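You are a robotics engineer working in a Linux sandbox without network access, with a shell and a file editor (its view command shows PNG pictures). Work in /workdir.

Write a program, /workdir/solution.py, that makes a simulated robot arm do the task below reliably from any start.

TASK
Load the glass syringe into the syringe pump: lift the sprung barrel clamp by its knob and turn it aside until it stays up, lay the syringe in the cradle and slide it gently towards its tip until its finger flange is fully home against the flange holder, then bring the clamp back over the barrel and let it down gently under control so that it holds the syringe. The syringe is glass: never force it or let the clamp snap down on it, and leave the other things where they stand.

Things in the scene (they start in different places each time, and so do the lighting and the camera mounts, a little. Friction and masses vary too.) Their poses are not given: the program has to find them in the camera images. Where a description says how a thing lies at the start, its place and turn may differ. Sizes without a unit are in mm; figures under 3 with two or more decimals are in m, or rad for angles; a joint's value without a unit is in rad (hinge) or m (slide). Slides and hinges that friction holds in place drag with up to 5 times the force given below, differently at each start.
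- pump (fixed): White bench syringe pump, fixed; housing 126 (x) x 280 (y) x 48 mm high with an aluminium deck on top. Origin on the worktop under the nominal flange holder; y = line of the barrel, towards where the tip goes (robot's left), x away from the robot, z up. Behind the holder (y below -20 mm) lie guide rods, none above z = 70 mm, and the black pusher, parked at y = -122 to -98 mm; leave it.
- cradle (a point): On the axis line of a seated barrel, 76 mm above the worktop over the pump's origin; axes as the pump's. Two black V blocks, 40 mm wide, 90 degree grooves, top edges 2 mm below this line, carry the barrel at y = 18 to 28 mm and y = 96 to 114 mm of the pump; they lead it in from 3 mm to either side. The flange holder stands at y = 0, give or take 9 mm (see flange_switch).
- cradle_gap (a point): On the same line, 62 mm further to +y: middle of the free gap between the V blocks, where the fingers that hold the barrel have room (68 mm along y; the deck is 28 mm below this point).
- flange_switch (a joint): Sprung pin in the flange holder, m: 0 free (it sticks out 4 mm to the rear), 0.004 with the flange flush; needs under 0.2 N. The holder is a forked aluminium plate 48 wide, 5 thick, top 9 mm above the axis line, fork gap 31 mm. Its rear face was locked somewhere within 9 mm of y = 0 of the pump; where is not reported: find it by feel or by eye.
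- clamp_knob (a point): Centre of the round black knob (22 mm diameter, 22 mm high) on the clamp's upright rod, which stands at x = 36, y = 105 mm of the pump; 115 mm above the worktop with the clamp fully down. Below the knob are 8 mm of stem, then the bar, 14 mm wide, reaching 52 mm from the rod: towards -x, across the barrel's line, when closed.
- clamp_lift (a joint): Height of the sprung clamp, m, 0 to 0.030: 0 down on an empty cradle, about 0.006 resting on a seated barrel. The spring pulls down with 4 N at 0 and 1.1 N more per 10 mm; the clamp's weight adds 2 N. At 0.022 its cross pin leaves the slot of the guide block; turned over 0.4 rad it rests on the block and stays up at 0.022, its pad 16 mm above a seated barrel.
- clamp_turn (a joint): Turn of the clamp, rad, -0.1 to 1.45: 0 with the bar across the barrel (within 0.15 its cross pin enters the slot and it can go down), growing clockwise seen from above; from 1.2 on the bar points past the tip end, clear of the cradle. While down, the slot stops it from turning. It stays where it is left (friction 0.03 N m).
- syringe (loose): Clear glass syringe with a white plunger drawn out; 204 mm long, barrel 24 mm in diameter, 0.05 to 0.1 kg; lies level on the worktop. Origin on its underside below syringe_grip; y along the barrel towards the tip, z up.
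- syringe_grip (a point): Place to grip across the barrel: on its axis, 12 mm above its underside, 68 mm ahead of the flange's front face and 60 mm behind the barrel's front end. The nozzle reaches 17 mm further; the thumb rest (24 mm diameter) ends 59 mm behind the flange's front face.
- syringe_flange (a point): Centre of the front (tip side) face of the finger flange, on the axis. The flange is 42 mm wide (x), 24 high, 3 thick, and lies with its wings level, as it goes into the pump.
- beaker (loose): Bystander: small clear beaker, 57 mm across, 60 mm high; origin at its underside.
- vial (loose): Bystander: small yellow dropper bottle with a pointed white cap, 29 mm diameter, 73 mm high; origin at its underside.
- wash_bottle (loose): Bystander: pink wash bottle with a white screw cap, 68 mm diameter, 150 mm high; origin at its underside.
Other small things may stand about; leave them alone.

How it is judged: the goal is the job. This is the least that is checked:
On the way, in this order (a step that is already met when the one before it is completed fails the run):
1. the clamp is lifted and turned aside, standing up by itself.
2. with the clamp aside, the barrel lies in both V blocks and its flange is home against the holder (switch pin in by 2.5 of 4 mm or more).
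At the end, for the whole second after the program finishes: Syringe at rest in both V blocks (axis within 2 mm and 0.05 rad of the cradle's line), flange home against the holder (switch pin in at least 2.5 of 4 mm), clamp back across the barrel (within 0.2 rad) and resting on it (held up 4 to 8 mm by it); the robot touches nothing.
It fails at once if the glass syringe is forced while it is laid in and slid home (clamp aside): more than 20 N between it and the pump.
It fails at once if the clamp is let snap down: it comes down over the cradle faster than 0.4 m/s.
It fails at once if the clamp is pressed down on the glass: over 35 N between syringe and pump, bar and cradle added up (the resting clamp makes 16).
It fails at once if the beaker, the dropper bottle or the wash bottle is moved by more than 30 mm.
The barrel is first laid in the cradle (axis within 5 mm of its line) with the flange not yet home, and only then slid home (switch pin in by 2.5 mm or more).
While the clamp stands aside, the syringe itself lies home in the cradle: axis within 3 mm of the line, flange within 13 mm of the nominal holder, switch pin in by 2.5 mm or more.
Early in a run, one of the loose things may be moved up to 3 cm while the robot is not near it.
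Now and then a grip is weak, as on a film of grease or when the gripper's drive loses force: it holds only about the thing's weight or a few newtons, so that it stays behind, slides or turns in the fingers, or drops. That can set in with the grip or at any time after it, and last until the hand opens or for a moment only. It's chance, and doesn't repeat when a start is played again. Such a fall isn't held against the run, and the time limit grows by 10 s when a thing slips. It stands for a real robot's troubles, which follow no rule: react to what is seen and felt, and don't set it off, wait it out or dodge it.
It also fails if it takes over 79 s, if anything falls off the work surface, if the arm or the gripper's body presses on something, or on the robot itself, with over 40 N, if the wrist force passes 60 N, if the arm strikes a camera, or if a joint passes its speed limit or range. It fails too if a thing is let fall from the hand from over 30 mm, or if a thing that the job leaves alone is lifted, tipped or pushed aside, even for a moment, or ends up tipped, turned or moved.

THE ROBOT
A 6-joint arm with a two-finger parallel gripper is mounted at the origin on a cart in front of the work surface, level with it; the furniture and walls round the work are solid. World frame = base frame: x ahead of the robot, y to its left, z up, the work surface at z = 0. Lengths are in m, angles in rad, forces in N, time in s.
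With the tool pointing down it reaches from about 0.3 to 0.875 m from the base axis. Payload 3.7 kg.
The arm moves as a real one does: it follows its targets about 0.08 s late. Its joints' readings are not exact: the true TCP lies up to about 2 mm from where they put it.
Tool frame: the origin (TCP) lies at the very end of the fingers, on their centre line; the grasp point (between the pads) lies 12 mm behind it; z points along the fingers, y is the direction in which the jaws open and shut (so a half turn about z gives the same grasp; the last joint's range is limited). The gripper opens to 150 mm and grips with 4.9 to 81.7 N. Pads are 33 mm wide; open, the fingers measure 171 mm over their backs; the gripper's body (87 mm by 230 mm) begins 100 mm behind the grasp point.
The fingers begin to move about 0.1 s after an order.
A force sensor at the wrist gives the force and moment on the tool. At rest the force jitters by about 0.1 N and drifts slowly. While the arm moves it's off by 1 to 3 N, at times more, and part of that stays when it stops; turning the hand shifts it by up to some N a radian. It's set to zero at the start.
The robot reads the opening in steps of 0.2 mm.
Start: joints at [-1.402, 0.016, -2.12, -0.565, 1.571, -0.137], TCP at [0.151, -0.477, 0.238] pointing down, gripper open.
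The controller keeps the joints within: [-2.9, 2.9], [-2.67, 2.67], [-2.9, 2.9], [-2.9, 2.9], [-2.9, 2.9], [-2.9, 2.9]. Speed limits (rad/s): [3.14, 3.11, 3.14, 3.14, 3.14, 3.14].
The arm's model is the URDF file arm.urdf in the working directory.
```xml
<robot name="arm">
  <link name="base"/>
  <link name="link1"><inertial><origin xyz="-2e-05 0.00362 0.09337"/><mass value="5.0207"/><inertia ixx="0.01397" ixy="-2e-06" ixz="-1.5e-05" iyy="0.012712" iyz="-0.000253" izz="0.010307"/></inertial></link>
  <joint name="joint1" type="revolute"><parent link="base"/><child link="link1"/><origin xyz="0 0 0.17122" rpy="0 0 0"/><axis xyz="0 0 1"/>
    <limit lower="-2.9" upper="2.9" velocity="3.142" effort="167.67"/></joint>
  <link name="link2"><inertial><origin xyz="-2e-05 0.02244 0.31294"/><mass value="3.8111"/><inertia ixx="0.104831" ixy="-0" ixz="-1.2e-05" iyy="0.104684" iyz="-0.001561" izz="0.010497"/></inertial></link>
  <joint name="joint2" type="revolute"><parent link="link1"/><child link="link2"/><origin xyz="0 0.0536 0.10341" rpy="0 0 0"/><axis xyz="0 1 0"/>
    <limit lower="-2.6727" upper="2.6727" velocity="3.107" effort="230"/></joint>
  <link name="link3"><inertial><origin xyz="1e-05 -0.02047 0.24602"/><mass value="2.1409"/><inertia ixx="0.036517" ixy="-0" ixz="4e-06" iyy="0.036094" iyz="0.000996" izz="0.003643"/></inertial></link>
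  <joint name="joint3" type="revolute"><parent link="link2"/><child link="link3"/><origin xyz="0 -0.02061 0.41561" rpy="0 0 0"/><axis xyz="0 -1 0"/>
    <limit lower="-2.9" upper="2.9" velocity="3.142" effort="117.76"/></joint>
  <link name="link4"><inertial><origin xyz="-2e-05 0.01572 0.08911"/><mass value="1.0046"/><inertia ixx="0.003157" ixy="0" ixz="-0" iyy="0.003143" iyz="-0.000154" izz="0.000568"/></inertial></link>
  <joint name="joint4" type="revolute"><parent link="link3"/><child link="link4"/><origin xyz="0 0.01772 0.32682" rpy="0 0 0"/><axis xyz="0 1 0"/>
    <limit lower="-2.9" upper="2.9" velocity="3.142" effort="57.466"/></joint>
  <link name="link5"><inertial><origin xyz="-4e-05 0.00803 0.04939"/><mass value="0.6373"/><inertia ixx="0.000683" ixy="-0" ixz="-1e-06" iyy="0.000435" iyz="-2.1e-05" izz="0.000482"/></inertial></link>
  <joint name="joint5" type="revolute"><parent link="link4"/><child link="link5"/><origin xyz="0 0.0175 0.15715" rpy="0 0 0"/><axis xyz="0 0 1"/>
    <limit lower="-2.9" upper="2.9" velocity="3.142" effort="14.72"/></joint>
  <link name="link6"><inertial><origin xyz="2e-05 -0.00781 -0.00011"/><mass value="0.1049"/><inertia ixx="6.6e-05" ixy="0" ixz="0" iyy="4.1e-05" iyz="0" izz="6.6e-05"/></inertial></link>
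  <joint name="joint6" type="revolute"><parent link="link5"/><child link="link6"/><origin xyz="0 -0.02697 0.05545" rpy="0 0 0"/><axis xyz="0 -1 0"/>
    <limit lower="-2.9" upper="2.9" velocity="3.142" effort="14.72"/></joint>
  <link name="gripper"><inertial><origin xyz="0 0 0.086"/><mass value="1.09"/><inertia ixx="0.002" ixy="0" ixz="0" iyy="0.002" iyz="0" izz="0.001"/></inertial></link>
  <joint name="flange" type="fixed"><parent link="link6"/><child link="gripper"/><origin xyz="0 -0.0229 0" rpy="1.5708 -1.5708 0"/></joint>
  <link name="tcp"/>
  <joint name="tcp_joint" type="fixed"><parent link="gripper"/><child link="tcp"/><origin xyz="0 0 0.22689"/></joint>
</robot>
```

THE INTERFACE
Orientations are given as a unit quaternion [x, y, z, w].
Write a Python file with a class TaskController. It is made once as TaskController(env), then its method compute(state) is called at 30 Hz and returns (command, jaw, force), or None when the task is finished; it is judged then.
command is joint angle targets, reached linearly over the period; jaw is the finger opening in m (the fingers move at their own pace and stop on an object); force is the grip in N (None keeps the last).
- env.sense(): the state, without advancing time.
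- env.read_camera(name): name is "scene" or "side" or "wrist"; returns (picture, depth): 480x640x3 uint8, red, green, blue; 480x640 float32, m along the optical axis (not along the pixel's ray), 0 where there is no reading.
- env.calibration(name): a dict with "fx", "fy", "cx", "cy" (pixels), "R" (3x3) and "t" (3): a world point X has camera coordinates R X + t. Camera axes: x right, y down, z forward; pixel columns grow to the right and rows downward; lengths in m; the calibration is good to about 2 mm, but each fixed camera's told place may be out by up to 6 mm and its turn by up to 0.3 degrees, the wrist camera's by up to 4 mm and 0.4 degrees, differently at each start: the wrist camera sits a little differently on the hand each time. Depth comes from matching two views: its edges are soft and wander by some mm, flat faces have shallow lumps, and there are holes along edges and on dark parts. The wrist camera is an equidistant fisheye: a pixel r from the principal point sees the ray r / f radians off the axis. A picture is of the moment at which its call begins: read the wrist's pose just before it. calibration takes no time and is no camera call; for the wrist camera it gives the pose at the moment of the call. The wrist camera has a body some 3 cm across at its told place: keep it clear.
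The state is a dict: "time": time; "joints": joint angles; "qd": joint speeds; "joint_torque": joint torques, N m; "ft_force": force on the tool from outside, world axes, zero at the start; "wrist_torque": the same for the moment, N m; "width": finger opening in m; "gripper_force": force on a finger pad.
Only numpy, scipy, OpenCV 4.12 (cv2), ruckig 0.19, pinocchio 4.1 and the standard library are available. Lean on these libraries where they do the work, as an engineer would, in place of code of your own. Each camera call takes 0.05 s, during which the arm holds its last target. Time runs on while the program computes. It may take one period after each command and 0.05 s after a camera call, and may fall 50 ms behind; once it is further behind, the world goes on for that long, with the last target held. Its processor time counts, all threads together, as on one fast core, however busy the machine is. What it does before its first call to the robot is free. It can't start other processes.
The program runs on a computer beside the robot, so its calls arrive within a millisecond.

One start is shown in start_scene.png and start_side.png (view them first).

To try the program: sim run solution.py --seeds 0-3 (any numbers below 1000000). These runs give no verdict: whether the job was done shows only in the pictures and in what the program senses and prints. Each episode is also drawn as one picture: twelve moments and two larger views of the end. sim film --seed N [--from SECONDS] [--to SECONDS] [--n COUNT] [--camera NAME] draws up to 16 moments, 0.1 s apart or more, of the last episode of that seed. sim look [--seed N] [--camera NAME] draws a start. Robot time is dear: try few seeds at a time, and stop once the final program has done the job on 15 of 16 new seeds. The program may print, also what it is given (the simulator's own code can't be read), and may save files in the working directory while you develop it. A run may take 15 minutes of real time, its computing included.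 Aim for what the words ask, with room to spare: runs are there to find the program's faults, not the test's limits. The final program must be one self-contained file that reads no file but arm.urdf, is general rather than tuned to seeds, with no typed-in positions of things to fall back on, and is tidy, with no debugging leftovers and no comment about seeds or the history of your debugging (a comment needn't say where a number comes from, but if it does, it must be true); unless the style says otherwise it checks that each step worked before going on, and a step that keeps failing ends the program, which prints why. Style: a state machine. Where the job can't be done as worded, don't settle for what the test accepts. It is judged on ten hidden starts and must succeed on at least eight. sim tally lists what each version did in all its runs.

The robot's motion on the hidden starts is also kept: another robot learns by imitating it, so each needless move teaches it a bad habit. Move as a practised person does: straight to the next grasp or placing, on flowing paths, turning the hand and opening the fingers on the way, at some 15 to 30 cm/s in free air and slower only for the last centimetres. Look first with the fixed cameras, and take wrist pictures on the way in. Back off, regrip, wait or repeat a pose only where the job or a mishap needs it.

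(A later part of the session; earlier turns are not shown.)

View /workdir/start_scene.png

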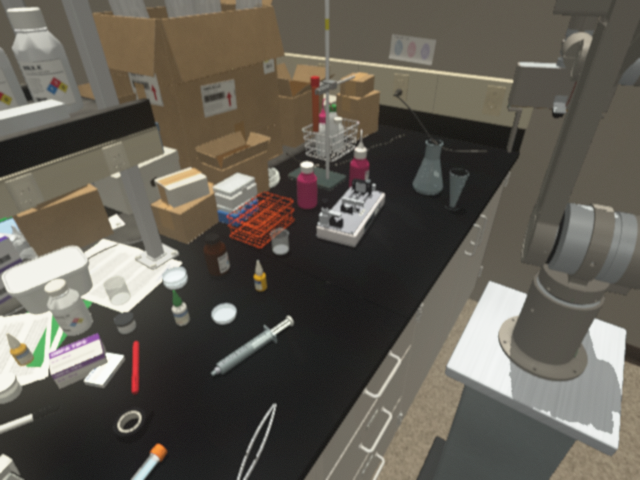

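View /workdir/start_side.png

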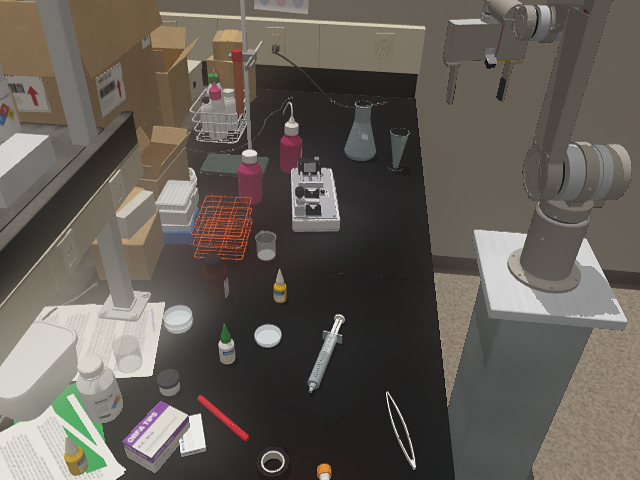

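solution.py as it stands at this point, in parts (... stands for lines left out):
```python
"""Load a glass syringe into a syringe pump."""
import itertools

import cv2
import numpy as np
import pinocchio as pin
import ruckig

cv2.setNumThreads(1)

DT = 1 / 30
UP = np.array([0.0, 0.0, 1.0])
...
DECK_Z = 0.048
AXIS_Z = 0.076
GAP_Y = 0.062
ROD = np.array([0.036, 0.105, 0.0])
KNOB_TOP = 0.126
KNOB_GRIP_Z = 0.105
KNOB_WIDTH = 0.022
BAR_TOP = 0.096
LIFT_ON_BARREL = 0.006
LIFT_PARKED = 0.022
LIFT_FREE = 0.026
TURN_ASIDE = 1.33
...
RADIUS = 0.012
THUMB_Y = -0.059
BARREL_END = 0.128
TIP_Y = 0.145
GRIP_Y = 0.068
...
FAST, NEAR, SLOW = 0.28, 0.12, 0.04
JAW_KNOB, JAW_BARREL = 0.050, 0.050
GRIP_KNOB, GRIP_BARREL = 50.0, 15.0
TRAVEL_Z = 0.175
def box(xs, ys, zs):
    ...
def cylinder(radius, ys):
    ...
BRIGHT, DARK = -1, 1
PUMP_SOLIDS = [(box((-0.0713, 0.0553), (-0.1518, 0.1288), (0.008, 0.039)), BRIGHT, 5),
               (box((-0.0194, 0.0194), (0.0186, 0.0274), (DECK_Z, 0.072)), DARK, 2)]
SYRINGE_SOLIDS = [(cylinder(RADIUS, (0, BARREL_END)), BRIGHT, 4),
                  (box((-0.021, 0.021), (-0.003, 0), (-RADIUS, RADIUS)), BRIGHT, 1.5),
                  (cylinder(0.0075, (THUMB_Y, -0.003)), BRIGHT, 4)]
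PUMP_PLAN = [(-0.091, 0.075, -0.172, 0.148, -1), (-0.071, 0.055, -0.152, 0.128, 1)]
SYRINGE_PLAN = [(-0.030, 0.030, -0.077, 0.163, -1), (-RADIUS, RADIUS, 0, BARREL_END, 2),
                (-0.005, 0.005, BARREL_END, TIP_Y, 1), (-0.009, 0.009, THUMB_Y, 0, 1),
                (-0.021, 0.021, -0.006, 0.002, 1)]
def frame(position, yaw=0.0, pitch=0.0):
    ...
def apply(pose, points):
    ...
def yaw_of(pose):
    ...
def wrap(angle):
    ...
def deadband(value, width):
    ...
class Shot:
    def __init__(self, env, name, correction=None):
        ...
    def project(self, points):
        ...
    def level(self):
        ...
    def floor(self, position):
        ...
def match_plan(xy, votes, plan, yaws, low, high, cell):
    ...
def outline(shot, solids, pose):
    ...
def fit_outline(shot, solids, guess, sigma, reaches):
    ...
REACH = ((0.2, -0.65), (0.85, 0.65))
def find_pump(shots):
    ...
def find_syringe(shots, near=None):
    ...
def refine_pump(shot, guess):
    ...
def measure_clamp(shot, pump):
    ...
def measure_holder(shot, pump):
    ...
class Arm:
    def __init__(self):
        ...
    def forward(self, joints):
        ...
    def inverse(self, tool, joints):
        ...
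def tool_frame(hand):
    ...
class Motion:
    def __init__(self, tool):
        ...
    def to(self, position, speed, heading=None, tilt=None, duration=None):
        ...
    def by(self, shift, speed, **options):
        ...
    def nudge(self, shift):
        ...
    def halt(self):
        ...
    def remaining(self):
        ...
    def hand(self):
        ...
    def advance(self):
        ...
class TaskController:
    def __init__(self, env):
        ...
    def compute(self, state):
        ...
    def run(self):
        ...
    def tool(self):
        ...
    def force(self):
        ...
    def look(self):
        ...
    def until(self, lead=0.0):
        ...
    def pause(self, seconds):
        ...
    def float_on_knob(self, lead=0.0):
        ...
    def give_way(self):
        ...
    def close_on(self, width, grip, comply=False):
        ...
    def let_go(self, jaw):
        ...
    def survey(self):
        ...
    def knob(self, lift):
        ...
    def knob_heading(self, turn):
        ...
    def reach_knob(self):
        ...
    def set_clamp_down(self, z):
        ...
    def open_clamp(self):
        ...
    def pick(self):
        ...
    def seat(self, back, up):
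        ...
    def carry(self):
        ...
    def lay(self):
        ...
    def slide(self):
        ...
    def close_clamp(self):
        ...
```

```bash
cd /workdir; cp solution.py dev/first.py; cat > solution.py <<'E'
"""Load a glass syringe into a syringe pump.

A state machine (see TaskController). The fixed cameras find the pump and the syringe
roughly, wrist pictures taken on the way in find them exactly, and contacts are made by feel.
Units are m, rad, N and s.
"""
import collections
import itertools

import cv2
import numpy as np
import pinocchio as pin
import ruckig
from scipy.optimize import least_squares

cv2.setNumThreads(1)

DT = 1 / 30
UP = np.array([0.0, 0.0, 1.0])
MAX_VISITS = 5                       # to any one state
WORK_AREA = (0.2, -0.65), (0.85, 0.65)

# The pump, in its own frame.
DECK_Z = 0.048
AXIS_Z = 0.076
FINGER_Y = 0.064                     # where the fingers stand when the syringe is home ...
FINGER_ROOM = (0.056, 0.077)         # ... and where they may, between the V blocks
LAY_BEHIND = 0.009                   # flange to holder as the syringe is laid in
ROD = np.array([0.036, 0.105, 0.0])
KNOB_WIDTH = 0.022
KNOB_TOP, KNOB_GRIP_Z, BAR_TOP = 0.126, 0.105, 0.096     # with the clamp fully down
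LIFT_ON_BARREL, LIFT_PARKED, LIFT_FREE = 0.006, 0.022, 0.026
TURN_CLEAR, TURN_ASIDE = 1.22, 1.35
HALF_CLAMP_LOAD = 3.3

# The syringe. Its frame here lies on the axis in the flange's front face, y towards the tip.
RADIUS = 0.012
THUMB_Y, GRIP_Y, BARREL_END, TIP_Y = -0.059, 0.068, 0.128, 0.145
GRIP_DEPTH = 0.008                   # fingertips below the axis

# The hand.
FAST, NEAR, SLOW = 0.28, 0.14, 0.05
JAW_WIDE, JAW_KNOB, JAW_BARREL, JAW_NARROW = 0.070, 0.050, 0.042, 0.031
GRIP_KNOB, GRIP_CARRY = 50.0, 15.0
GRIP_LIGHT = 7.0                     # lets the glass give in the fingers if it jams in the pump
TRAVEL_Z = 0.175                     # clears the raised knob


def box(xs, ys, zs):
    return np.array(list(itertools.product(xs, ys, zs)), float)


def cylinder(radius, ys):
    angles = np.linspace(0, 2 * np.pi, 24, endpoint=False)
    return np.array([(radius * np.cos(a), y, radius * np.sin(a)) for y in ys for a in angles])


# Convex solids as they show in pictures: corners, shade against the ground, pixels between probes.
BRIGHT, DARK = -1, 1
PUMP_SOLIDS = [(box((-0.0713, 0.0553), (-0.1518, 0.1288), (0.008, 0.039)), BRIGHT, 5),    # housing
               (box((-0.0194, 0.0194), (0.0186, 0.0274), (DECK_Z, 0.072)), DARK, 2)]      # rear V block
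SYRINGE_SOLIDS = [(cylinder(RADIUS, (0, BARREL_END)), BRIGHT, 4),
                  (box((-0.021, 0.021), (-0.003, 0), (-RADIUS, RADIUS)), BRIGHT, 1.5),
                  (cylinder(0.0075, (THUMB_Y, -0.003)), BRIGHT, 4)]

# Shapes from above: rectangles (x0, x1, y0, y1, weight). The first is the free margin round the thing.
PUMP_PLAN = [(-0.091, 0.075, -0.172, 0.148, -1), (-0.071, 0.055, -0.152, 0.128, 1)]
SYRINGE_PLAN = [(-0.030, 0.030, -0.077, 0.163, -1), (-RADIUS, RADIUS, 0, BARREL_END, 2),
                (-0.005, 0.005, BARREL_END, TIP_Y, 1), (-0.009, 0.009, THUMB_Y, 0, 1),
                (-0.021, 0.021, -0.006, 0.002, 1)]

# The empty pump from above, a little oversize: rectangles (x0, x1, y0, y1, height), lowest first.
PUMP_RELIEF = [(-0.083, 0.063, -0.160, 0.137, DECK_Z),
               (-0.040, 0.040, -0.160, -0.030, 0.068),    # guide rods
               (-0.023, 0.023, 0.015, 0.031, 0.074),      # V blocks
               (-0.023, 0.023, 0.093, 0.117, 0.074),
               (-0.040, 0.028, -0.014, 0.017, 0.085),     # flange holder
               (-0.038, 0.038, -0.128, -0.094, 0.100),    # pusher
               (0.017, 0.056, 0.086, 0.126, 0.150)]       # guide block and knob


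def pad_solids(width):
    """The two dark finger pads, in the tool frame."""
    return [(box((-0.0152, 0.0152), side * (width / 2 + np.array([0.0011, 0.0032])), (-0.0642, 0.0004)), DARK, 2.5)
            for side in (-1, 1)]


# ---------------------------------------------------------------------------- geometry

def frame(position, yaw=0.0, pitch=0.0):
    """A pose whose y axis is turned by yaw and raised by pitch."""
    return pin.SE3(pin.rpy.rpyToMatrix(pitch, 0.0, yaw), np.array(position, float))


def apply(pose, points):
    return np.asarray(points) @ pose.rotation.T + pose.translation


def yaw_of(pose):
    return np.arctan2(-pose.rotation[0, 1], pose.rotation[1, 1])


def pitch_of(pose):
    return np.arcsin(np.clip(pose.rotation[2, 1], -1, 1))


def between(values, low, high):
    return (values > low) & (values < high)


# ---------------------------------------------------------------------------- vision

class Shot:
    """One picture, with its depth as points in the world and their heights over the worktop."""

    def __init__(self, env, name, correction=pin.SE3.Identity()):
        calib = env.calibration(name)
        rgb, self.depth = env.read_camera(name)
        self.grey = cv2.cvtColor(rgb, cv2.COLOR_RGB2GRAY).astype(np.float32)
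        self.fisheye = name == "wrist"
        self.focal = np.array([calib["fx"], calib["fy"]])
        self.centre = np.array([calib["cx"], calib["cy"]])
        self.pose = correction * pin.SE3(np.array(calib["R"], float), np.array(calib["t"], float)).inverse()
        self.points, shades = self._cloud()
        self.plane, worktop = self._fit_worktop()
        self.height = self.points[:, 2] - self.worktop_z(self.points)
        self.bright = shades > (np.median(shades[worktop]) if len(worktop) else 0) + 35

    def _cloud(self):
        step = 2 if self.fisheye else 1
        v, u = step * np.array(np.nonzero(between(self.depth[::step, ::step], 0.13, 2.0)))
        x, y = (u - self.centre[0]) / self.focal[0], (v - self.centre[1]) / self.focal[1]
        z = scale = self.depth[v, u]
        if self.fisheye:
            angle = np.hypot(x, y) + 1e-9
            scale = z * np.tan(angle) / angle
        p = apply(self.pose, np.stack([x * scale, y * scale, z], 1))
        (x0, y0), (x1, y1) = WORK_AREA
        keep = between(p[:, 0], x0, x1) & between(p[:, 1], y0, y1) & between(p[:, 2], -0.03, 0.3)
        return p[keep], self.grey[v[keep], u[keep]]

    def _fit_worktop(self):
        low = np.flatnonzero(self.points[:, 2] < 0.025)[::10]
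        if len(low) < 50:
            return np.zeros(3), low
        basis, z = np.c_[self.points[low, :2], np.ones(len(low))], self.points[low, 2]
        plane = np.array([0, 0, np.median(z)])
        for tolerance in (0.008, 0.004):
            flat = abs(z - basis @ plane) < tolerance
            plane = np.linalg.lstsq(basis[flat], z[flat], rcond=None)[0]
        return plane, low[flat]

    def worktop_z(self, points):
        return points[..., :2] @ self.plane[:2] + self.plane[2]

    def points_in(self, pose):
        return apply(pose.inverse(), self.points)

    def project(self, points):
        """Pixels of world points (wrist camera only)."""
        p = apply(self.pose.inverse(), points)
        r = np.hypot(p[:, 0], p[:, 1]) + 1e-12
        return self.centre + self.focal * p[:, :2] * (np.arctan2(r, p[:, 2]) / r)[:, None]


def match_plan(points, votes, plan, yaws, low, high, cell=0.004):
    """Match a plan against a top view of the points' votes. Returns the best pose and its score."""
    shape = tuple(np.ceil(np.subtract(high, low) / cell).astype(int))
    inside = between(points[:, 0], low[0], high[0]) & between(points[:, 1], low[1], high[1])
    index = np.ravel_multi_index(((points[inside, :2] - low) / cell).astype(int).T, shape, mode="clip")
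    size = shape[0] * shape[1]
    grid = np.bincount(index, votes[inside], size) / np.maximum(np.bincount(index, minlength=size), 1)
    grid = grid.reshape(shape).astype(np.float32)
    x0, x1, y0, y1, _ = plan[0]
    middle = np.array([x0 + x1, y0 + y1, 0]) / 2
    half = int(np.hypot(x1 - x0, y1 - y0) / 2 / cell) + 1
    gx, gy = np.mgrid[-half:half + 1, -half:half + 1] * cell
    best, best_score = None, -np.inf
    for yaw in yaws:
        x = np.cos(yaw) * gx + np.sin(yaw) * gy + middle[0]
        y = np.cos(yaw) * gy - np.sin(yaw) * gx + middle[1]
        kernel = np.zeros(x.shape, np.float32)
        for x0, x1, y0, y1, weight in plan:
            kernel[between(x, x0, x1) & between(y, y0, y1)] = weight
        scores = cv2.filter2D(grid, -1, kernel / abs(kernel).sum(), borderType=cv2.BORDER_CONSTANT)
        _, score, _, (j, i) = cv2.minMaxLoc(scores)
        if score > best_score:
            best = frame([low[0] + (i + 0.5) * cell, low[1] + (j + 0.5) * cell, 0], yaw) * frame(-middle)
            best_score = score
    return best, best_score


def outline(shot, solids, pose):
    """Unhidden points on the solids' silhouettes, and the tangents there, in the solids' frame."""
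    to_camera = shot.pose.inverse() * pose
    points, tangents = [], []
    for corners, shade, spacing in solids:
        p = apply(to_camera, corners)
        hull = corners[cv2.convexHull((p[:, :2] / p[:, 2:]).astype(np.float32), returnPoints=False).ravel()]
        pixels = shot.project(apply(pose, hull))
        lengths = np.linalg.norm(np.roll(pixels, -1, 0) - pixels, axis=1)
        for a, b, length in zip(hull, np.roll(hull, -1, 0), lengths):
            along = np.arange(spacing, length - spacing, spacing) / length
            points.append(a + along[:, None] * (b - a))
            tangents.append(np.tile(shade * (b - a) / np.linalg.norm(b - a), (len(along), 1)))
    points, tangents = np.vstack(points), np.vstack(tangents)
    u, v = np.round(shot.project(apply(pose, points))).astype(int).T
    rows, columns = shot.depth.shape
    seen = shot.depth[v.clip(0, rows - 1), u.clip(0, columns - 1)]
    hidden = between(seen, 0, apply(to_camera, points)[:, 2] - 0.035)
    visible = between(u, 2, columns - 3) & between(v, 2, rows - 3) & ~hidden
    return points[visible], tangents[visible]


def fit_outline(shot, solids, guess, sigma, reaches):
    """Pull the solids' silhouettes onto the picture's edges.

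    sigma is the guess's uncertainty (three shifts, three turns); reaches are the search
    widths of the passes, in pixels. Returns the pose and the share of the outline that fits.
    """
    pose, sigma, eps = guess, np.maximum(sigma, 1e-6), 1e-5
    for reach in reaches:
        points, tangents = outline(shot, solids, pose)
        if len(points) < 20:
            return pose, 0.0
        pixels = shot.project(apply(pose, points))
        normals = (shot.project(apply(pose, points + eps * tangents)) - pixels)[:, ::-1] * [1, -1]
        normals /= np.linalg.norm(normals, axis=1, keepdims=True)
        steps = np.arange(-reach - 1, reach + 1.1, 0.25)
        probes = (pixels[:, None] + normals[:, None] * steps[:, None]).astype(np.float32)
        profile = cv2.remap(shot.grey, probes, None, cv2.INTER_CUBIC, borderMode=cv2.BORDER_REPLICATE)
        rise = profile[:, 8:] - profile[:, :-8]
        found = rise.max(1) > 18
        if reach > 3:   # relative contrast ranks a silhouette above the edge of a shadow
            rise = rise / (profile[:, 8:] + profile[:, :-8] + 40)
        offsets = steps[4:-4][rise.argmax(1)]
        jacobian = np.stack([((shot.project(apply(pose * pin.exp6(eps * axis), points)) - pixels) * normals).sum(1)
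                             for axis in np.eye(6)], 1) / eps * sigma
        drift = pin.log6(guess.inverse() * pose).vector / sigma
        step = np.zeros(6)
        for scale in np.geomspace(reach, max(reach / 6, 0.6), 6):
            weighted = jacobian.T * 2 * found / (1 + ((offsets - jacobian @ step) / scale) ** 2)
            step = np.linalg.solve(weighted @ jacobian + np.eye(6), weighted @ offsets - drift)
        pose = pose * pin.exp6(step * sigma)
    return pose, np.mean(found & (abs(offsets - jacobian @ step) < 1.5))


def find_pump(shots):
    """The pump's rough pose, or None."""
    points = np.vstack([s.points for s in shots])
    votes = np.concatenate([between(s.height, 0.03, 0.11) * (0.5 + 0.5 * s.bright) - (s.height < 0.012)
                            for s in shots])
    pose, _ = match_plan(points[::3], votes[::3], PUMP_PLAN, np.linspace(-1.2, 1.2, 25), *WORK_AREA, cell=0.01)
    at = pose.translation[:2]
    pose, score = match_plan(points, votes, PUMP_PLAN, yaw_of(pose) + np.linspace(-0.12, 0.12, 13), at - 0.2, at + 0.2)
    return pose if score > 0.35 else None


def refine_pump(shot, guess):
    """The pump's exact pose from a wrist picture, or None."""
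    guess = frame([*guess.translation[:2], shot.worktop_z(apply(guess, [0, FINGER_Y, 0]))], yaw_of(guess))
    pose, share = fit_outline(shot, PUMP_SOLIDS, guess, (0.01, 0.01, 0, 0, 0, 0.05), (18, 10, 5, 2))
    return pose if share > 0.55 else None


def measure_clamp(shot, pump):
    """The clamp's (lift, turn) from the tops of its knob and bar, or None."""
    x, y, z = (shot.points_in(pump) - ROD).T
    r, turn = np.hypot(x, y), np.arctan2(y, -x)
    knob = (r < 0.008) & between(z, KNOB_TOP - 0.005, KNOB_TOP + 0.033)
    if knob.sum() < 5:
        return None
    lift = np.percentile(z[knob], 70) - KNOB_TOP
    bar = between(r, 0.03, 0.052) & (abs(z - BAR_TOP - lift) < 0.003) & between(turn, -0.5, 1.85)
    return (lift, np.median(turn[bar])) if bar.sum() >= 10 else None


def measure_holder(shot, pump):
    """Where along the empty pump the flange holder's rear face stands, or None."""
    x, y, z = shot.points_in(pump).T
    plate = (abs(x) < 0.012) & (abs(y) < 0.016) & between(z, DECK_Z + 0.006, 0.09)
    return np.clip(np.median(y[plate]) - 0.0025, -0.009, 0.009) if plate.sum() >= 8 else None


def syringe_votes(shot, pump):
    """1 for points that may be the syringe, on the worktop or on the pump, else -1."""
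    x, y, _ = shot.points_in(pump).T
    ground = np.zeros(len(x))
    for x0, x1, y0, y1, height in PUMP_RELIEF:
        ground[between(x, x0, x1) & between(y, y0, y1)] = height + 0.003
    return np.where(shot.bright & between(shot.height, ground + 0.004, np.where(ground > 0, 0.13, 0.04)), 1.0, -1.0)


def find_syringe(shots, pump, near=None):
    """The syringe's rough pose, anywhere or near a given one, or None."""
    points = np.vstack([np.c_[s.points[:, :2], s.height] for s in shots])
    votes = np.concatenate([syringe_votes(s, pump) for s in shots])
    area, yaws = WORK_AREA, np.linspace(-np.pi / 2, np.pi / 2, 30, endpoint=False)
    if near is not None:
        at = apply(near, [0, (THUMB_Y + TIP_Y) / 2, 0])[:2]
        area, yaws = (at - 0.17, at + 0.17), yaw_of(near) + np.linspace(-0.4, 0.4, 9)
    pose, _ = match_plan(points, votes, SYRINGE_PLAN, np.r_[yaws, yaws + np.pi], *area)
    at, yaws = apply(pose, [0, (THUMB_Y + TIP_Y) / 2, 0])[:2], yaw_of(pose) + np.linspace(-0.04, 0.04, 3)
    pose, score = match_plan(points, votes, SYRINGE_PLAN, np.r_[yaws, yaws + np.pi], at - 0.14, at + 0.14)
    x, y, z = apply(pose.inverse(), points[votes > 0]).T
    ridge = z[(abs(x) < 0.006) & between(y, 0, BARREL_END)]
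    if score < 0.4 or len(ridge) < 10:
        return None
    return frame(max(np.median(ridge) - RADIUS, RADIUS) * UP) * pose


def fit_barrel(shot, guess, max_pitch):
    """The syringe's pose from depth alone, for when it is off the worktop, or None.

    It is sought in the guess's upright plane, near the middle of the guessed barrel.
    """
    centre = frame([0, BARREL_END / 2, 0])
    p = shot.points_in(guess * centre)
    p = p[(abs(p[:, 0]) < 0.03) & (np.hypot(p[:, 1], p[:, 2]) < 0.17)]
    ridge = p[(abs(p[:, 0]) < 0.006) & (np.hypot(p[:, 1], p[:, 2]) < 0.06)]
    pitches, bins = np.arange(-max_pitch, max_pitch, 0.025), np.arange(-0.006, 0.033, 0.003)
    counts = np.array([np.histogram(ridge[:, 2] * np.cos(a) - ridge[:, 1] * np.sin(a), bins)[0] for a in pitches])
    if counts.max() < 40:
        return None
    i, j = np.unravel_index(counts.argmax(), counts.shape)
    pose = frame([0, 0, 0], pitch=pitches[i]) * frame((bins[j] + 0.002 - RADIUS) * UP)

    def shifted(v):
        return frame([v[0], 0, v[1]], v[2], v[3])

    def off_surface(v, q):
        return np.hypot(*apply(shifted(v).inverse(), q)[:, ::2].T) - RADIUS

    for tolerance in (0.005, 0.003):
        q = apply(pose.inverse(), p)
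        q = q[(abs(q[:, 1]) < 0.055) & (q[:, 2] > 0.005) & (abs(off_surface(np.zeros(4), q)) < tolerance)]
        if len(q) < 40:
            return None
        pose = pose * shifted(least_squares(off_surface, np.zeros(4), args=(q,), loss="soft_l1", f_scale=0.0005,
                                            x_scale=[0.001, 0.001, 0.02, 0.02], gtol=None, max_nfev=6).x)

    # The end nearer the camera fixes the place along the axis.
    x, y, z = apply(pose.inverse(), p).T
    side = np.sign(apply((guess * centre * pose).inverse(), shot.pose.translation)[1])
    run = np.sort(side * y[(abs(x) < 0.006) & between(z, 0.008 if side > 0 else 0.002, 0.017) & (side * y > 0.02)])
    if len(run) < 20:
        return None
    end = run[np.argmax(np.diff(run, append=np.inf) > 0.012)]
    return guess * centre * pose * frame([0, side * end - (BARREL_END if side > 0 else THUMB_Y), 0])


def refine_syringe(shot, guess):
    """The syringe's exact pose from a wrist picture, or None."""
    x, y, height = guess.translation
    worktop = shot.worktop_z(apply(guess, [0, GRIP_Y, 0]))
    if height > RADIUS + 0.008:
        return fit_barrel(shot, frame(worktop * UP) * guess, 0.6)
    guess = frame([x, y, worktop + RADIUS], yaw_of(guess))
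    pose, share = fit_outline(shot, SYRINGE_SOLIDS, guess, (0.005, 0.005, 0, 0, 0, 0.05), (9, 5, 3, 2))
    return pose if share > 0.55 else None


def choose_grip(shot, syringe, wanted):
    """The place along the barrel nearest to the wanted one with room for the fingers, and the jaw opening."""
    x, y, _ = shot.points_in(syringe).T
    beside = between(abs(x), RADIUS + 0.005, 0.04)
    x, y, z = abs(x[beside]), y[beside], shot.points[beside, 2]
    for along in sorted(wanted + np.linspace(-0.036, 0.036, 19), key=lambda a: abs(a - wanted)):
        in_the_way = (abs(y - along) < 0.019) & (z > max(apply(syringe, [0, along, 0])[2] - GRIP_DEPTH, 0.007))
        for jaw in (JAW_BARREL, JAW_NARROW):
            if np.sum(in_the_way & (x < jaw / 2 + 0.012)) < 6:
                return along, jaw
    return None


# ---------------------------------------------------------------------------- motion

class Arm:
    """Kinematics of the arm."""

    def __init__(self):
        self.model = pin.buildModelFromUrdf("arm.urdf")
        self.data = self.model.createData()
        self.tcp = self.model.getFrameId("tcp")

    def forward(self, joints):
        pin.framesForwardKinematics(self.model, self.data, np.asarray(joints, float))
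        return self.data.oMf[self.tcp].copy()

    def inverse(self, tool, joints):
        """Joint angles for a tool pose, starting from nearby ones."""
        for _ in range(4):
            now = self.forward(joints)
            error = np.r_[tool.translation - now.translation, pin.log3(tool.rotation @ now.rotation.T)]
            jac = pin.computeFrameJacobian(self.model, self.data, joints, self.tcp, pin.LOCAL_WORLD_ALIGNED)
            joints = joints + np.linalg.solve(jac.T @ jac + 1e-6 * np.eye(6), jac.T @ error)
        return joints

    @staticmethod
    def headings_across(position, yaw, limit):
        """Headings that put the jaws across a barrel with the last joint within +-limit.

        Those with the camera over the flange come first.
        """
        sideways_offset = 0.068
        base = np.arctan2(position[1], position[0]) - np.arcsin(sideways_offset / np.hypot(*position[:2]))
        headings = yaw - np.pi / 2 + np.pi * np.array([0, 2, -2, 1, -1])
        return headings[abs(base - headings) < limit]


def tool_frame(hand):
    """The tool pose of a hand vector: x, y, z, heading of the tool's x axis, tilt about the jaw axis."""
    return pin.SE3(pin.rpy.rpyToMatrix(np.pi, hand[4], hand[3]), hand[:3].copy())


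def hand_vector(tool):
    _, tilt, heading = pin.rpy.matrixToRpy(tool.rotation)
    return np.r_[tool.translation, heading, tilt]


class Motion:
    """The hand's path as a sum of jerk-limited straight strokes. Strokes that overlap round the corners."""

    def __init__(self, tool):
        self.goal = hand_vector(tool)
        self.strokes = []
        self.clock = 0.0

    def to(self, position, speed, heading=None, tilt=None):
        """Start a stroke from the last goal to a new one."""
        goal = np.r_[position, self.goal[3] if heading is None else heading, self.goal[4] if tilt is None else tilt]
        delta = goal - self.goal
        span = np.array([np.linalg.norm(delta[:3]), np.linalg.norm(delta[3:])]) + 1e-4
        request = ruckig.InputParameter(1)
        request.current_position, request.target_position = [1.0], [0.0]
        request.max_velocity = [min([speed, 1.4] / span)]
        request.max_acceleration = [min([0.7, 4.0] / span)]
        request.max_jerk = [min([4.0, 25.0] / span)]
        profile = ruckig.Trajectory(1)
        ruckig.Ruckig(1).calculate(request, profile)
        self.strokes.append((self.clock, profile, delta))
        self.goal = goal

    def to_height(self, z, speed):
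        self.to([*self.goal[:2], z], speed)

    def to_hand(self, hand, speed):
        self.to(hand[:3], speed, *hand[3:])

    def turn(self, heading):
        self.to(self.goal[:3], SLOW, heading)

    def creep(self, velocity):
        """Shift the path at a small velocity for one period."""
        self.goal[:3] += velocity * DT

    def halt(self, z=None):
        """Drop the rest of the path, optionally going back to a height."""
        self.goal, self.strokes = self.hand(), []
        if z is not None:
            self.goal[2] = z

    def remaining(self):
        return max((start + profile.duration - self.clock for start, profile, _ in self.strokes), default=0.0)

    def hand(self):
        return self.goal - sum(profile.at_time(self.clock - start)[0][0] * delta
                               for start, profile, delta in self.strokes)

    def advance(self):
        self.clock += DT
        self.strokes = [s for s in self.strokes if s[0] + s[1].duration > self.clock]
        return tool_frame(self.hand())


# ---------------------------------------------------------------------------- the task

class Mishap(Exception):
    """A failed check: why, and the state that deals with it."""

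    def __init__(self, reason, remedy):
        super().__init__(reason)
        self.remedy = remedy


def require(condition, reason, remedy):
    if not condition:
        raise Mishap(reason, remedy)


class TaskController:
    """Each state is a generator that yields once a control period and returns the next state.

    survey > reach_knob > grip_knob > open_clamp > check_open > reach_syringe > carry > lower >
    lay > slide_home > check_seat > grip_knob > close_clamp > check_closed.
    search_syringe and put_back are entered only after a mishap.
    """

    def __init__(self, env):
        self.arm = Arm()
        self.env = env
        self.state = env.sense()
        self.joints = np.array(self.state["joints"], float)
        self.motion = Motion(self.tool())
        self.jaw, self.grip = self.state["width"], GRIP_KNOB
        self.recent_forces = collections.deque(maxlen=4)
        self.force_zero = np.zeros(3)
        self.mount = pin.SE3.Identity()      # correction of the wrist camera's pose, tool frame
        self.pump = self.syringe = None      # poses in the world
        self.rest = None                     # where the syringe was first picked up
        self.held = None                     # the syringe in the tool frame
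        self.holder = None                   # y of the flange holder's rear face on the pump
        self.lift = self.turn = None         # the clamp as last seen
        self.home = False                    # the flange has been felt against the holder
        self.machine = self.run()

    def compute(self, state):
        self.state = state
        self.recent_forces.append(np.array(state["ft_force"]))
        try:
            next(self.machine)
        except StopIteration:
            return None
        self.joints = self.arm.inverse(self.motion.advance(), self.joints)
        return self.joints, self.jaw, self.grip

    def run(self):
        step, visits, trouble = self.survey, collections.Counter(), None
        while step is not None:
            visits[step.__name__] += 1
            if visits[step.__name__] > MAX_VISITS:
                print(f"Giving up at {step.__name__}: {trouble}.")
                return
            try:
                step = yield from step()
            except Mishap as mishap:
                print(f"{self.state['time']:.1f} s, {step.__name__}: {mishap}")
                step, trouble = mishap.remedy, str(mishap)
        print("The syringe is loaded and clamped.")

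    # ---- sensing

    def tool(self):
        return self.arm.forward(self.state["joints"])

    def force(self):
        return self.recent_forces[-1] - self.force_zero

    def tare(self):
        self.force_zero = np.mean(self.recent_forces, 0)

    def look(self):
        self.state = self.env.sense()
        tool = self.tool()
        return Shot(self.env, "wrist", tool * self.mount * tool.inverse())

    def bears_clamp(self):
        return self.force()[2] < -HALF_CLAMP_LOAD

    def gap_to_holder(self, syringe):
        """How far the flange is behind the holder, or None unless the barrel lies in both V blocks."""
        ends = apply(self.pump.inverse() * syringe, [[0, 0.02, 0], [0, 0.1, 0]])
        if np.hypot(ends[:, 0], ends[:, 2] - AXIS_Z).max() > 0.003:
            return None
        return self.holder - (ends[0, 1] - 0.02)

    def looks_home(self, shot):
        seen = fit_barrel(shot, self.seat(), 0.2)
        gap = None if seen is None else self.gap_to_holder(seen)
        return gap is not None and abs(gap) < 0.003

    def check_hold(self):
        """See how the syringe lies in the fingers. A small slip is allowed for; a large one needs a new grip."""
        shot = self.look()
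        expected = self.tool() * self.held
        seen = fit_barrel(shot, expected, 1.4)
        require(seen is not None, "the syringe is not seen in the hand", self.put_back)
        slip = expected.inverse() * seen
        _, along, drop = apply(slip, [0, GRIP_Y, 0]) - [0, GRIP_Y, 0]
        if abs(along) > 0.003 or abs(drop) > 0.0015 or abs(pitch_of(slip)) > 0.025:
            print(f"{self.state['time']:.1f} s: the syringe has shifted in the fingers")
            self.held = self.held * frame(slip.translation * [0, 1, 1], pitch=pitch_of(slip))
        _, along, tips = self.held.inverse().translation
        require(abs(pitch_of(self.held)) < 0.2 and between(self.holder + along, *FINGER_ROOM) and tips < -0.002,
                "the syringe lies badly in the fingers", self.put_back)

    # ---- places

    def knob(self, lift):
        return apply(self.pump, ROD + (KNOB_GRIP_Z + lift) * UP)

    def knob_heading(self, turn):
        """With the clamp aside the hand is headed as for the syringe."""
        return yaw_of(self.pump) - np.pi / 2 + TURN_ASIDE - turn

    def seat(self, behind=0.0, above=0.0):
        """The syringe's pose in or over the cradle."""
        return self.pump * frame([0, self.holder - behind, AXIS_Z + above])

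    def hand_for(self, syringe):
        """The hand vector that brings the held syringe to a pose."""
        return hand_vector(syringe * self.held.inverse())

    # ---- actions

    def move(self, lead=0.0, watch=None):
        """Follow the path until `lead` seconds before its end, calling `watch` every period."""
        while self.motion.remaining() > lead:
            if watch:
                watch()
            yield

    def give_way(self):
        """Yield sideways to whatever the hand is coupled to."""
        push = self.force() * [1, 1, 0]
        self.motion.creep(np.clip(0.0008 * (push - np.clip(push, -1, 1)), -0.008, 0.008))

    def watch_knob(self):
        self.give_way()
        load = self.force_zero[2] - min(self.recent_forces[-1][2], self.recent_forces[-2][2])
        require(load > HALF_CLAMP_LOAD, "the knob slipped", self.check_closed if self.home else self.check_open)

    def watch_grip(self):
        require(self.state["width"] > 2 * RADIUS - 0.006, "the syringe slipped out", self.search_syringe)

    def watch_syringe(self):
        self.watch_grip()
        if np.linalg.norm(self.force()) > 8:
            self.motion.halt(self.tool().translation[2] + 0.002)
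            raise Mishap("the syringe touched something", self.carry)

    def close_on(self, width, grip):
        """Close the fingers as the hand arrives. Returns whether they stopped at the expected width."""
        yield from self.move(0.05)
        self.jaw, self.grip = 0.0, grip
        widths = []
        while len(widths) < 8 or (np.ptp(widths[-3:]) > 0.0003 and len(widths) < 60):
            yield
            widths.append(self.state["width"])
            if widths[-1] > width + 0.004:
                self.tare()
            else:
                self.give_way()
        return abs(widths[-1] - width) < 0.003

    def let_go(self, jaw, rise_to):
        """Stop, open the fingers and start upwards."""
        self.motion.halt()
        self.jaw = jaw
        for _ in range(30):
            yield
            if self.state["width"] > JAW_NARROW - 0.003:
                break
        self.motion.to_height(rise_to, FAST)

    def set_clamp_down(self, z, slot_z=None):
        """Lower the knob until something else bears the clamp, which is expected at hand height z."""
        speed = 0.0
        while self.bears_clamp() and self.motion.goal[2] > z - 0.008:
            height = self.motion.goal[2]
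            entering_slot = slot_z is not None and height > slot_z - 0.002
            wanted = np.clip(4 * (height - z - 0.0005), 0.004, 0.015 if entering_slot else 0.035)
            speed = min(wanted, speed + 0.2 * DT)
            self.motion.creep(-speed * UP)
            self.give_way()
            yield
        self.motion.halt(self.tool().translation[2] - 0.0002)

    # ---- states

    def survey(self):
        """Calibrate the wrist camera on the finger pads; find the pump and the syringe with the fixed cameras."""
        tool = self.tool()
        seen, share = fit_outline(Shot(self.env, "wrist"), pad_solids(self.state["width"]), tool,
                                  [0.003] * 6, (12, 6, 3, 2))
        require(share > 0.4, "the wrist camera does not show the finger pads", self.survey)
        self.mount = seen.inverse() * tool
        shots = [Shot(self.env, name) for name in ("side", "scene")]
        self.pump = find_pump(shots)
        require(self.pump is not None, "the pump is not seen", self.survey)
        self.syringe = find_syringe(shots, self.pump)
        require(self.syringe is not None, "the syringe is not seen", self.survey)
        yield
        return self.reach_knob

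    def reach_knob(self):
        """Go over the knob, and measure the pump on the way down."""
        self.jaw = JAW_WIDE
        self.motion.to(self.knob(0.1), FAST, self.knob_heading(0), 0.0)
        yield from self.move(0.5)
        self.motion.to(self.knob(0.04), NEAR)
        yield from self.move(0.42)
        shot = self.look()
        pump = refine_pump(shot, self.pump)
        require(pump is not None, "the pump's outline does not fit", self.reach_knob)
        clamp, self.holder = measure_clamp(shot, pump), measure_holder(shot, pump)
        self.pump = pump
        require(clamp is not None and self.holder is not None, "clamp or flange holder not seen", self.reach_knob)
        self.lift, self.turn = clamp
        return self.grip_knob

    def grip_knob(self):
        lift = min((0, LIFT_ON_BARREL, LIFT_PARKED), key=lambda stop: abs(stop - self.lift))
        if abs(lift - self.lift) < 0.003:
            self.lift = lift
        self.jaw = JAW_KNOB
        self.motion.to([*self.knob(0)[:2], self.motion.goal[2]], FAST, self.knob_heading(self.turn), 0.0)
        yield from self.move(0.33)
        self.motion.to(self.knob(self.lift), NEAR)
        gripped = yield from self.close_on(KNOB_WIDTH, GRIP_KNOB)
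        require(gripped, "the fingers missed the knob", self.check_closed if self.home else self.check_open)
        return self.close_clamp if self.home else self.open_clamp

    def open_clamp(self):
        """Lift the clamp out of its slot, turn it aside and set it on its block."""
        self.motion.to_height(self.knob(LIFT_FREE)[2], 0.06)
        for _ in range(10):
            self.give_way()
            yield
        yield from self.move(0.1, self.watch_knob)
        self.motion.turn(self.knob_heading(TURN_ASIDE))
        yield from self.move(0.25, self.watch_knob)
        yield from self.set_clamp_down(self.knob(LIFT_PARKED)[2])
        return self.check_open

    def check_open(self):
        """Let the knob go and see, while leaving, that the clamp stands aside."""
        yield from self.let_go(JAW_KNOB, TRAVEL_Z + 0.01)
        yield from self.move(0.38)
        shot = self.look()
        clamp = measure_clamp(shot, self.pump)
        require(clamp is not None, "the clamp is not seen", self.check_open)
        self.lift, self.turn = clamp
        require(self.lift > LIFT_PARKED - 0.004 and self.turn > TURN_CLEAR, "the clamp is not aside", self.grip_knob)
        if self.rest is None:   # the cradle is still empty, and seen here from straight above
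            pump = refine_pump(shot, self.pump)
            holder = None if pump is None else measure_holder(shot, pump)
            if holder is not None:
                self.pump, self.holder = pump, holder
        return self.reach_syringe

    def reach_syringe(self):
        """Go over the syringe, measure it on the way down, and grip the barrel."""
        wanted = min(GRIP_Y, FINGER_Y - self.holder)
        at = apply(self.syringe, [0, wanted, 0])
        on_pump = at[2] > DECK_Z
        self.jaw = JAW_WIDE
        self.motion.to(at + 0.125 * UP, FAST, self.arm.headings_across(at, yaw_of(self.syringe), 2.78)[0], 0.0)
        yield from self.move(0.55)
        self.motion.to_height(TRAVEL_Z - 0.015 if on_pump else at[2] + 0.05, NEAR)
        yield from self.move(0.0 if on_pump else 0.55)

        shot = self.look()
        rough = find_syringe([shot], self.pump, self.syringe)
        syringe = None if rough is None else refine_syringe(shot, rough)
        require(syringe is not None, "the syringe is not where it was seen", self.search_syringe)
        gap = self.gap_to_holder(syringe)
        in_cradle = gap is not None and gap > -0.003
        self.syringe = self.seat(gap) if in_cradle else syringe
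        grip = choose_grip(shot, self.syringe, wanted)
        require(grip is not None, "there is no room for the fingers", self.search_syringe)
        along, self.jaw = grip

        at = apply(self.syringe, [0, along, -GRIP_DEPTH])
        yaw = yaw_of(self.syringe)
        heading = min(self.arm.headings_across(at, yaw, 2.88), key=lambda h: abs(h - self.motion.goal[3]))
        tilt = pitch_of(self.syringe) * np.sin(yaw - heading)
        self.motion.to([*at[:2], self.motion.goal[2]], NEAR, heading, tilt)
        yield from self.move(0.38)
        self.motion.to(at, NEAR)
        gripped = yield from self.close_on(2 * RADIUS, GRIP_LIGHT if on_pump else GRIP_CARRY)
        require(gripped, "the fingers missed the barrel", self.search_syringe)

        # The pads centre the barrel and line it up.
        self.held = tool_frame(np.r_[at, heading, tilt]).inverse() * frame(at, yaw, pitch_of(self.syringe)) \
            * frame([0, -along, GRIP_DEPTH])
        if self.rest is None:
            self.rest = self.syringe
        return self.slide_home if in_cradle else self.carry

    def carry(self):
        """Lift the syringe and bring it over the cradle."""
        self.grip = GRIP_CARRY
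        from_pump = self.motion.goal[2] > DECK_Z
        self.motion.to_height(TRAVEL_Z, FAST)
        yield from self.move(0.3 if from_pump else 0.6, self.watch_grip)
        self.check_hold()
        hand = self.hand_for(self.seat(LAY_BEHIND))
        self.motion.to([*hand[:2], TRAVEL_Z], FAST, *hand[3:])
        yield from self.move(0.45, self.watch_syringe)
        return self.lower

    def lower(self):
        """Bring the barrel down to just above the V blocks."""
        self.motion.to_hand(self.hand_for(self.seat(LAY_BEHIND, 0.025)), 0.2)
        yield from self.move(0.25, self.watch_syringe)
        self.check_hold()
        self.motion.to_hand(self.hand_for(self.seat(LAY_BEHIND, 0.025)), NEAR)
        yield from self.move(0.25, self.watch_syringe)
        self.motion.to_hand(self.hand_for(self.seat(LAY_BEHIND, 0.005)), SLOW)
        yield from self.move(0.15, self.watch_syringe)
        return self.lay

    def lay(self):
        """Let the barrel down ever more slowly until the V blocks are felt."""
        self.grip = GRIP_LIGHT
        seat_z = self.hand_for(self.seat(LAY_BEHIND))[2]
        while True:
            self.watch_grip()
            above = self.tool().translation[2] - seat_z
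            require(above > -0.004, "the V blocks are not felt", self.carry)
            if self.force()[2] > (3.0 if above > 0.002 else 0.9):
                break
            if above > 0.002:
                self.tare()
            self.motion.creep(-np.clip(5 * (self.motion.goal[2] - seat_z - 0.001), 0.0025, 0.012) * UP)
            self.give_way()
            yield
        self.motion.halt(self.tool().translation[2])
        require(above < 0.003, "the syringe stopped above the V blocks", self.carry)
        return self.slide_home

    def slide_home(self):
        """Slide the syringe towards its tip, resting lightly in the blocks, until the holder stops the flange."""
        across, ahead, _ = self.pump.rotation.T
        target = self.hand_for(self.seat())[:3]
        while not self.home:
            to_go = (target - self.tool().translation) @ ahead
            resistance = -self.force() @ ahead
            require((target - self.motion.goal[:3]) @ ahead > -0.005, "the holder is not felt", self.check_seat)
            self.home = to_go < 0.003 and resistance > 2.5
            require(self.home or resistance < 6, "the syringe is stuck short of the holder", self.check_seat)
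            _, _, support = force = self.force()
            comply = 0.0005 * ((support - 0.8) * UP + (force @ across) * across)
            self.motion.creep((0.012 if to_go > 0.004 else 0.006) * ahead + comply)
            yield
        return self.check_seat

    def check_seat(self):
        """Let the syringe go and see, while leaving, that it lies home."""
        yield from self.let_go(JAW_KNOB, TRAVEL_Z - 0.005)
        yield from self.move(0.5)
        self.syringe = self.seat()
        self.home = self.home and self.looks_home(self.look())
        require(self.home, "the syringe is not home", self.reach_syringe)
        return self.grip_knob

    def close_clamp(self):
        """Lift the clamp off its block, turn it over the barrel and let it down."""
        self.motion.to_height(self.knob(LIFT_FREE)[2], SLOW)
        yield from self.move(0.0, self.give_way)
        self.motion.turn(self.knob_heading(0))
        yield from self.move(0.1, self.watch_knob)
        yield from self.set_clamp_down(self.knob(LIFT_ON_BARREL)[2], self.knob(LIFT_PARKED)[2])
        return self.check_closed

    def check_closed(self):
        """Let the knob go, and see that the clamp holds the seated syringe."""
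        yield from self.let_go(JAW_KNOB, self.motion.hand()[2] + 0.045)
        yield from self.move()
        shot = self.look()
        clamp = measure_clamp(shot, self.pump)
        require(clamp is not None, "the clamp is not seen", self.check_closed)
        self.lift, self.turn = clamp
        require(abs(self.lift - LIFT_ON_BARREL) < 0.003 and abs(self.turn) < 0.2,
                "the clamp is not resting on the barrel", self.grip_knob)
        self.home = self.looks_home(shot) or self.looks_home(self.look())
        require(self.home, "the syringe has moved under the clamp", self.grip_knob)
        return None

    def search_syringe(self):
        """Lift the empty hand clear and look for the syringe with all cameras."""
        self.motion.halt()
        self.motion.to_height(TRAVEL_Z + 0.04, FAST)
        self.jaw = max(self.jaw, JAW_BARREL)
        yield from self.move()
        syringe = find_syringe([self.look(), Shot(self.env, "side"), Shot(self.env, "scene")], self.pump)
        require(syringe is not None, "the syringe is not seen", self.search_syringe)
        self.syringe = syringe
        return self.reach_syringe

    def put_back(self):
        """Lay a badly held syringe down where it came from, to grip it anew."""
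        _, along, _ = self.held.inverse().translation
        at = apply(self.rest, [0, along, -GRIP_DEPTH])
        hang = 0.14 * abs(np.sin(pitch_of(self.held)))
        self.motion.halt()
        if np.linalg.norm(at[:2] - self.motion.goal[:2]) > 0.05:
            heading = min(self.arm.headings_across(at, yaw_of(self.rest), 2.88),
                          key=lambda h: abs(h - self.hand_for(self.rest)[3]))
            self.motion.to_height(TRAVEL_Z + hang, FAST)
            yield from self.move(0.3, self.watch_grip)
            self.motion.to([*at[:2], TRAVEL_Z + hang], FAST, heading, 0.0)
            yield from self.move(0.4, self.watch_grip)
        self.motion.to_height(min(self.motion.goal[2], at[2] + hang + 0.015), NEAR)
        yield from self.move(0.2, self.watch_grip)
        self.grip = GRIP_LIGHT
        self.motion.to_height(at[2] + 0.001, 0.03)
        while self.motion.remaining() > 0 and self.force()[2] < 6:
            yield
        yield from self.let_go(JAW_BARREL, at[2] + 0.12)
        yield from self.move(0.4)
        self.syringe = self.rest
        return self.reach_syringe
E
cat > dev/off.py <<'E'
import sys,pickle,glob,time,os;os.chdir('/workdir');sys.path.insert(0,'/workdir');sys.dont_write_bytecode=True
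from solution import *
np.set_printoptions(precision=4,suppress=True,linewidth=200)
arm=Arm()
class E:
    def __init__(s,x):s.x=x
    def calibration(s,n):return s.x[2]
    def read_camera(s,n):return s.x[3:]
def mk(x,mount):
    T=arm.forward(x[1]['joints']);return (Shot(E(x),'wrist',T*mount*T.inverse()) if x[0]=='wrist' else Shot(E(x),x[0])),T
def rel(a,b):
    if b is None:return None
    s=a.inverse()*b;return np.r_[(apply(s,[0,GRIP_Y,0])-[0,GRIP_Y,0])*1e3,yaw_of(s),pitch_of(s)]
if __name__=='__main__':
  for f in glob.glob('data/r_*'):
    d=pickle.load(open(f,'rb'));S=[mk(x,d['mount']) for x in d['shots']];seat=d['pump']*frame([0,d['holder'],AXIS_Z])
    t=time.process_time();r=find_syringe([S[1][0],S[2][0]],d['pump']);t1=time.process_time();r2=find_syringe([S[5][0]],d['pump'],r);r3=refine_syringe(S[5][0],r2);g=choose_grip(S[5][0],r3,.06);print(t1-t,time.process_time()-t1,rel(d['syringe'],r),rel(d['syringe'],r3),g)
    for k in(6,7):
        t=time.process_time();e=S[k][1]*d['held'];print(k,rel(e,fit_barrel(S[k][0],e,1.4)),time.process_time()-t)
    for k in(7,8,9,10):print(k,rel(seat,fit_barrel(S[k][0],seat,.2)),measure_clamp(S[k][0],d['pump']))
E
OMP_NUM_THREADS=1 python dev/off.py
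```

```text
0.21948853299999993 0.03149126600000007 [-21.9697  -7.6564   0.3528   0.0104  -0.    ] [ 0.0046 -0.018   0.0087  0.     -0.    ] (np.float64(0.024), 0.042)
6 [-0.3364 -0.7544 -0.2688  0.0028 -0.001 ] 0.008081509000000042
7 [-0.2632 -0.4645 -0.2512  0.0034  0.0026] 0.007459909000000042
7 [-0.7676 -1.045   0.3804  0.0031  0.0005] None
8 [-0.1625 -1.1783 -0.719   0.0001  0.0001] (np.float64(0.021531739975486713), np.float64(1.3146479155825528))
9 [  0.5605 -37.1245  -0.4517  -0.0017  -0.0017] None
10 [  0.354  -27.0909  -0.4191   0.0025   0.0008] (np.float64(0.005421625839564764), np.float64(0.006711432743942464))
0.21556100899999997 0.032010096999999904 [ 0.3788  8.0306 -1.5106 -0.0115 -0.    ] [ 0.0027 -0.0055  0.0048 -0.0001  0.    ] (np.float64(0.032), 0.042)
6 [-0.3757  0.6827 -1.0197  0.0001  0.0003] 0.007340278000000033
7 [-0.3758 -1.0823 -1.0082  0.0017  0.001 ] 0.007592518000000048
7 [-0.3108 -1.0475 -1.3967  0.0011 -0.0019] None
8 [-0.4179  0.7447 -0.989   0.004  -0.0005] (np.float64(0.02162441212554847), np.float64(1.28552230745771))
9 [ 0.8908 -1.2312 -1.0888  0.0001 -0.0027] (np.float64(0.025232720729648217), np.float64(0.12441120122332784))
10 [ 0.8032 -2.8268 -0.9135  0.0004 -0.0018] (np.float64(0.004871276529227336), np.float64(0.056225045855415455))
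```

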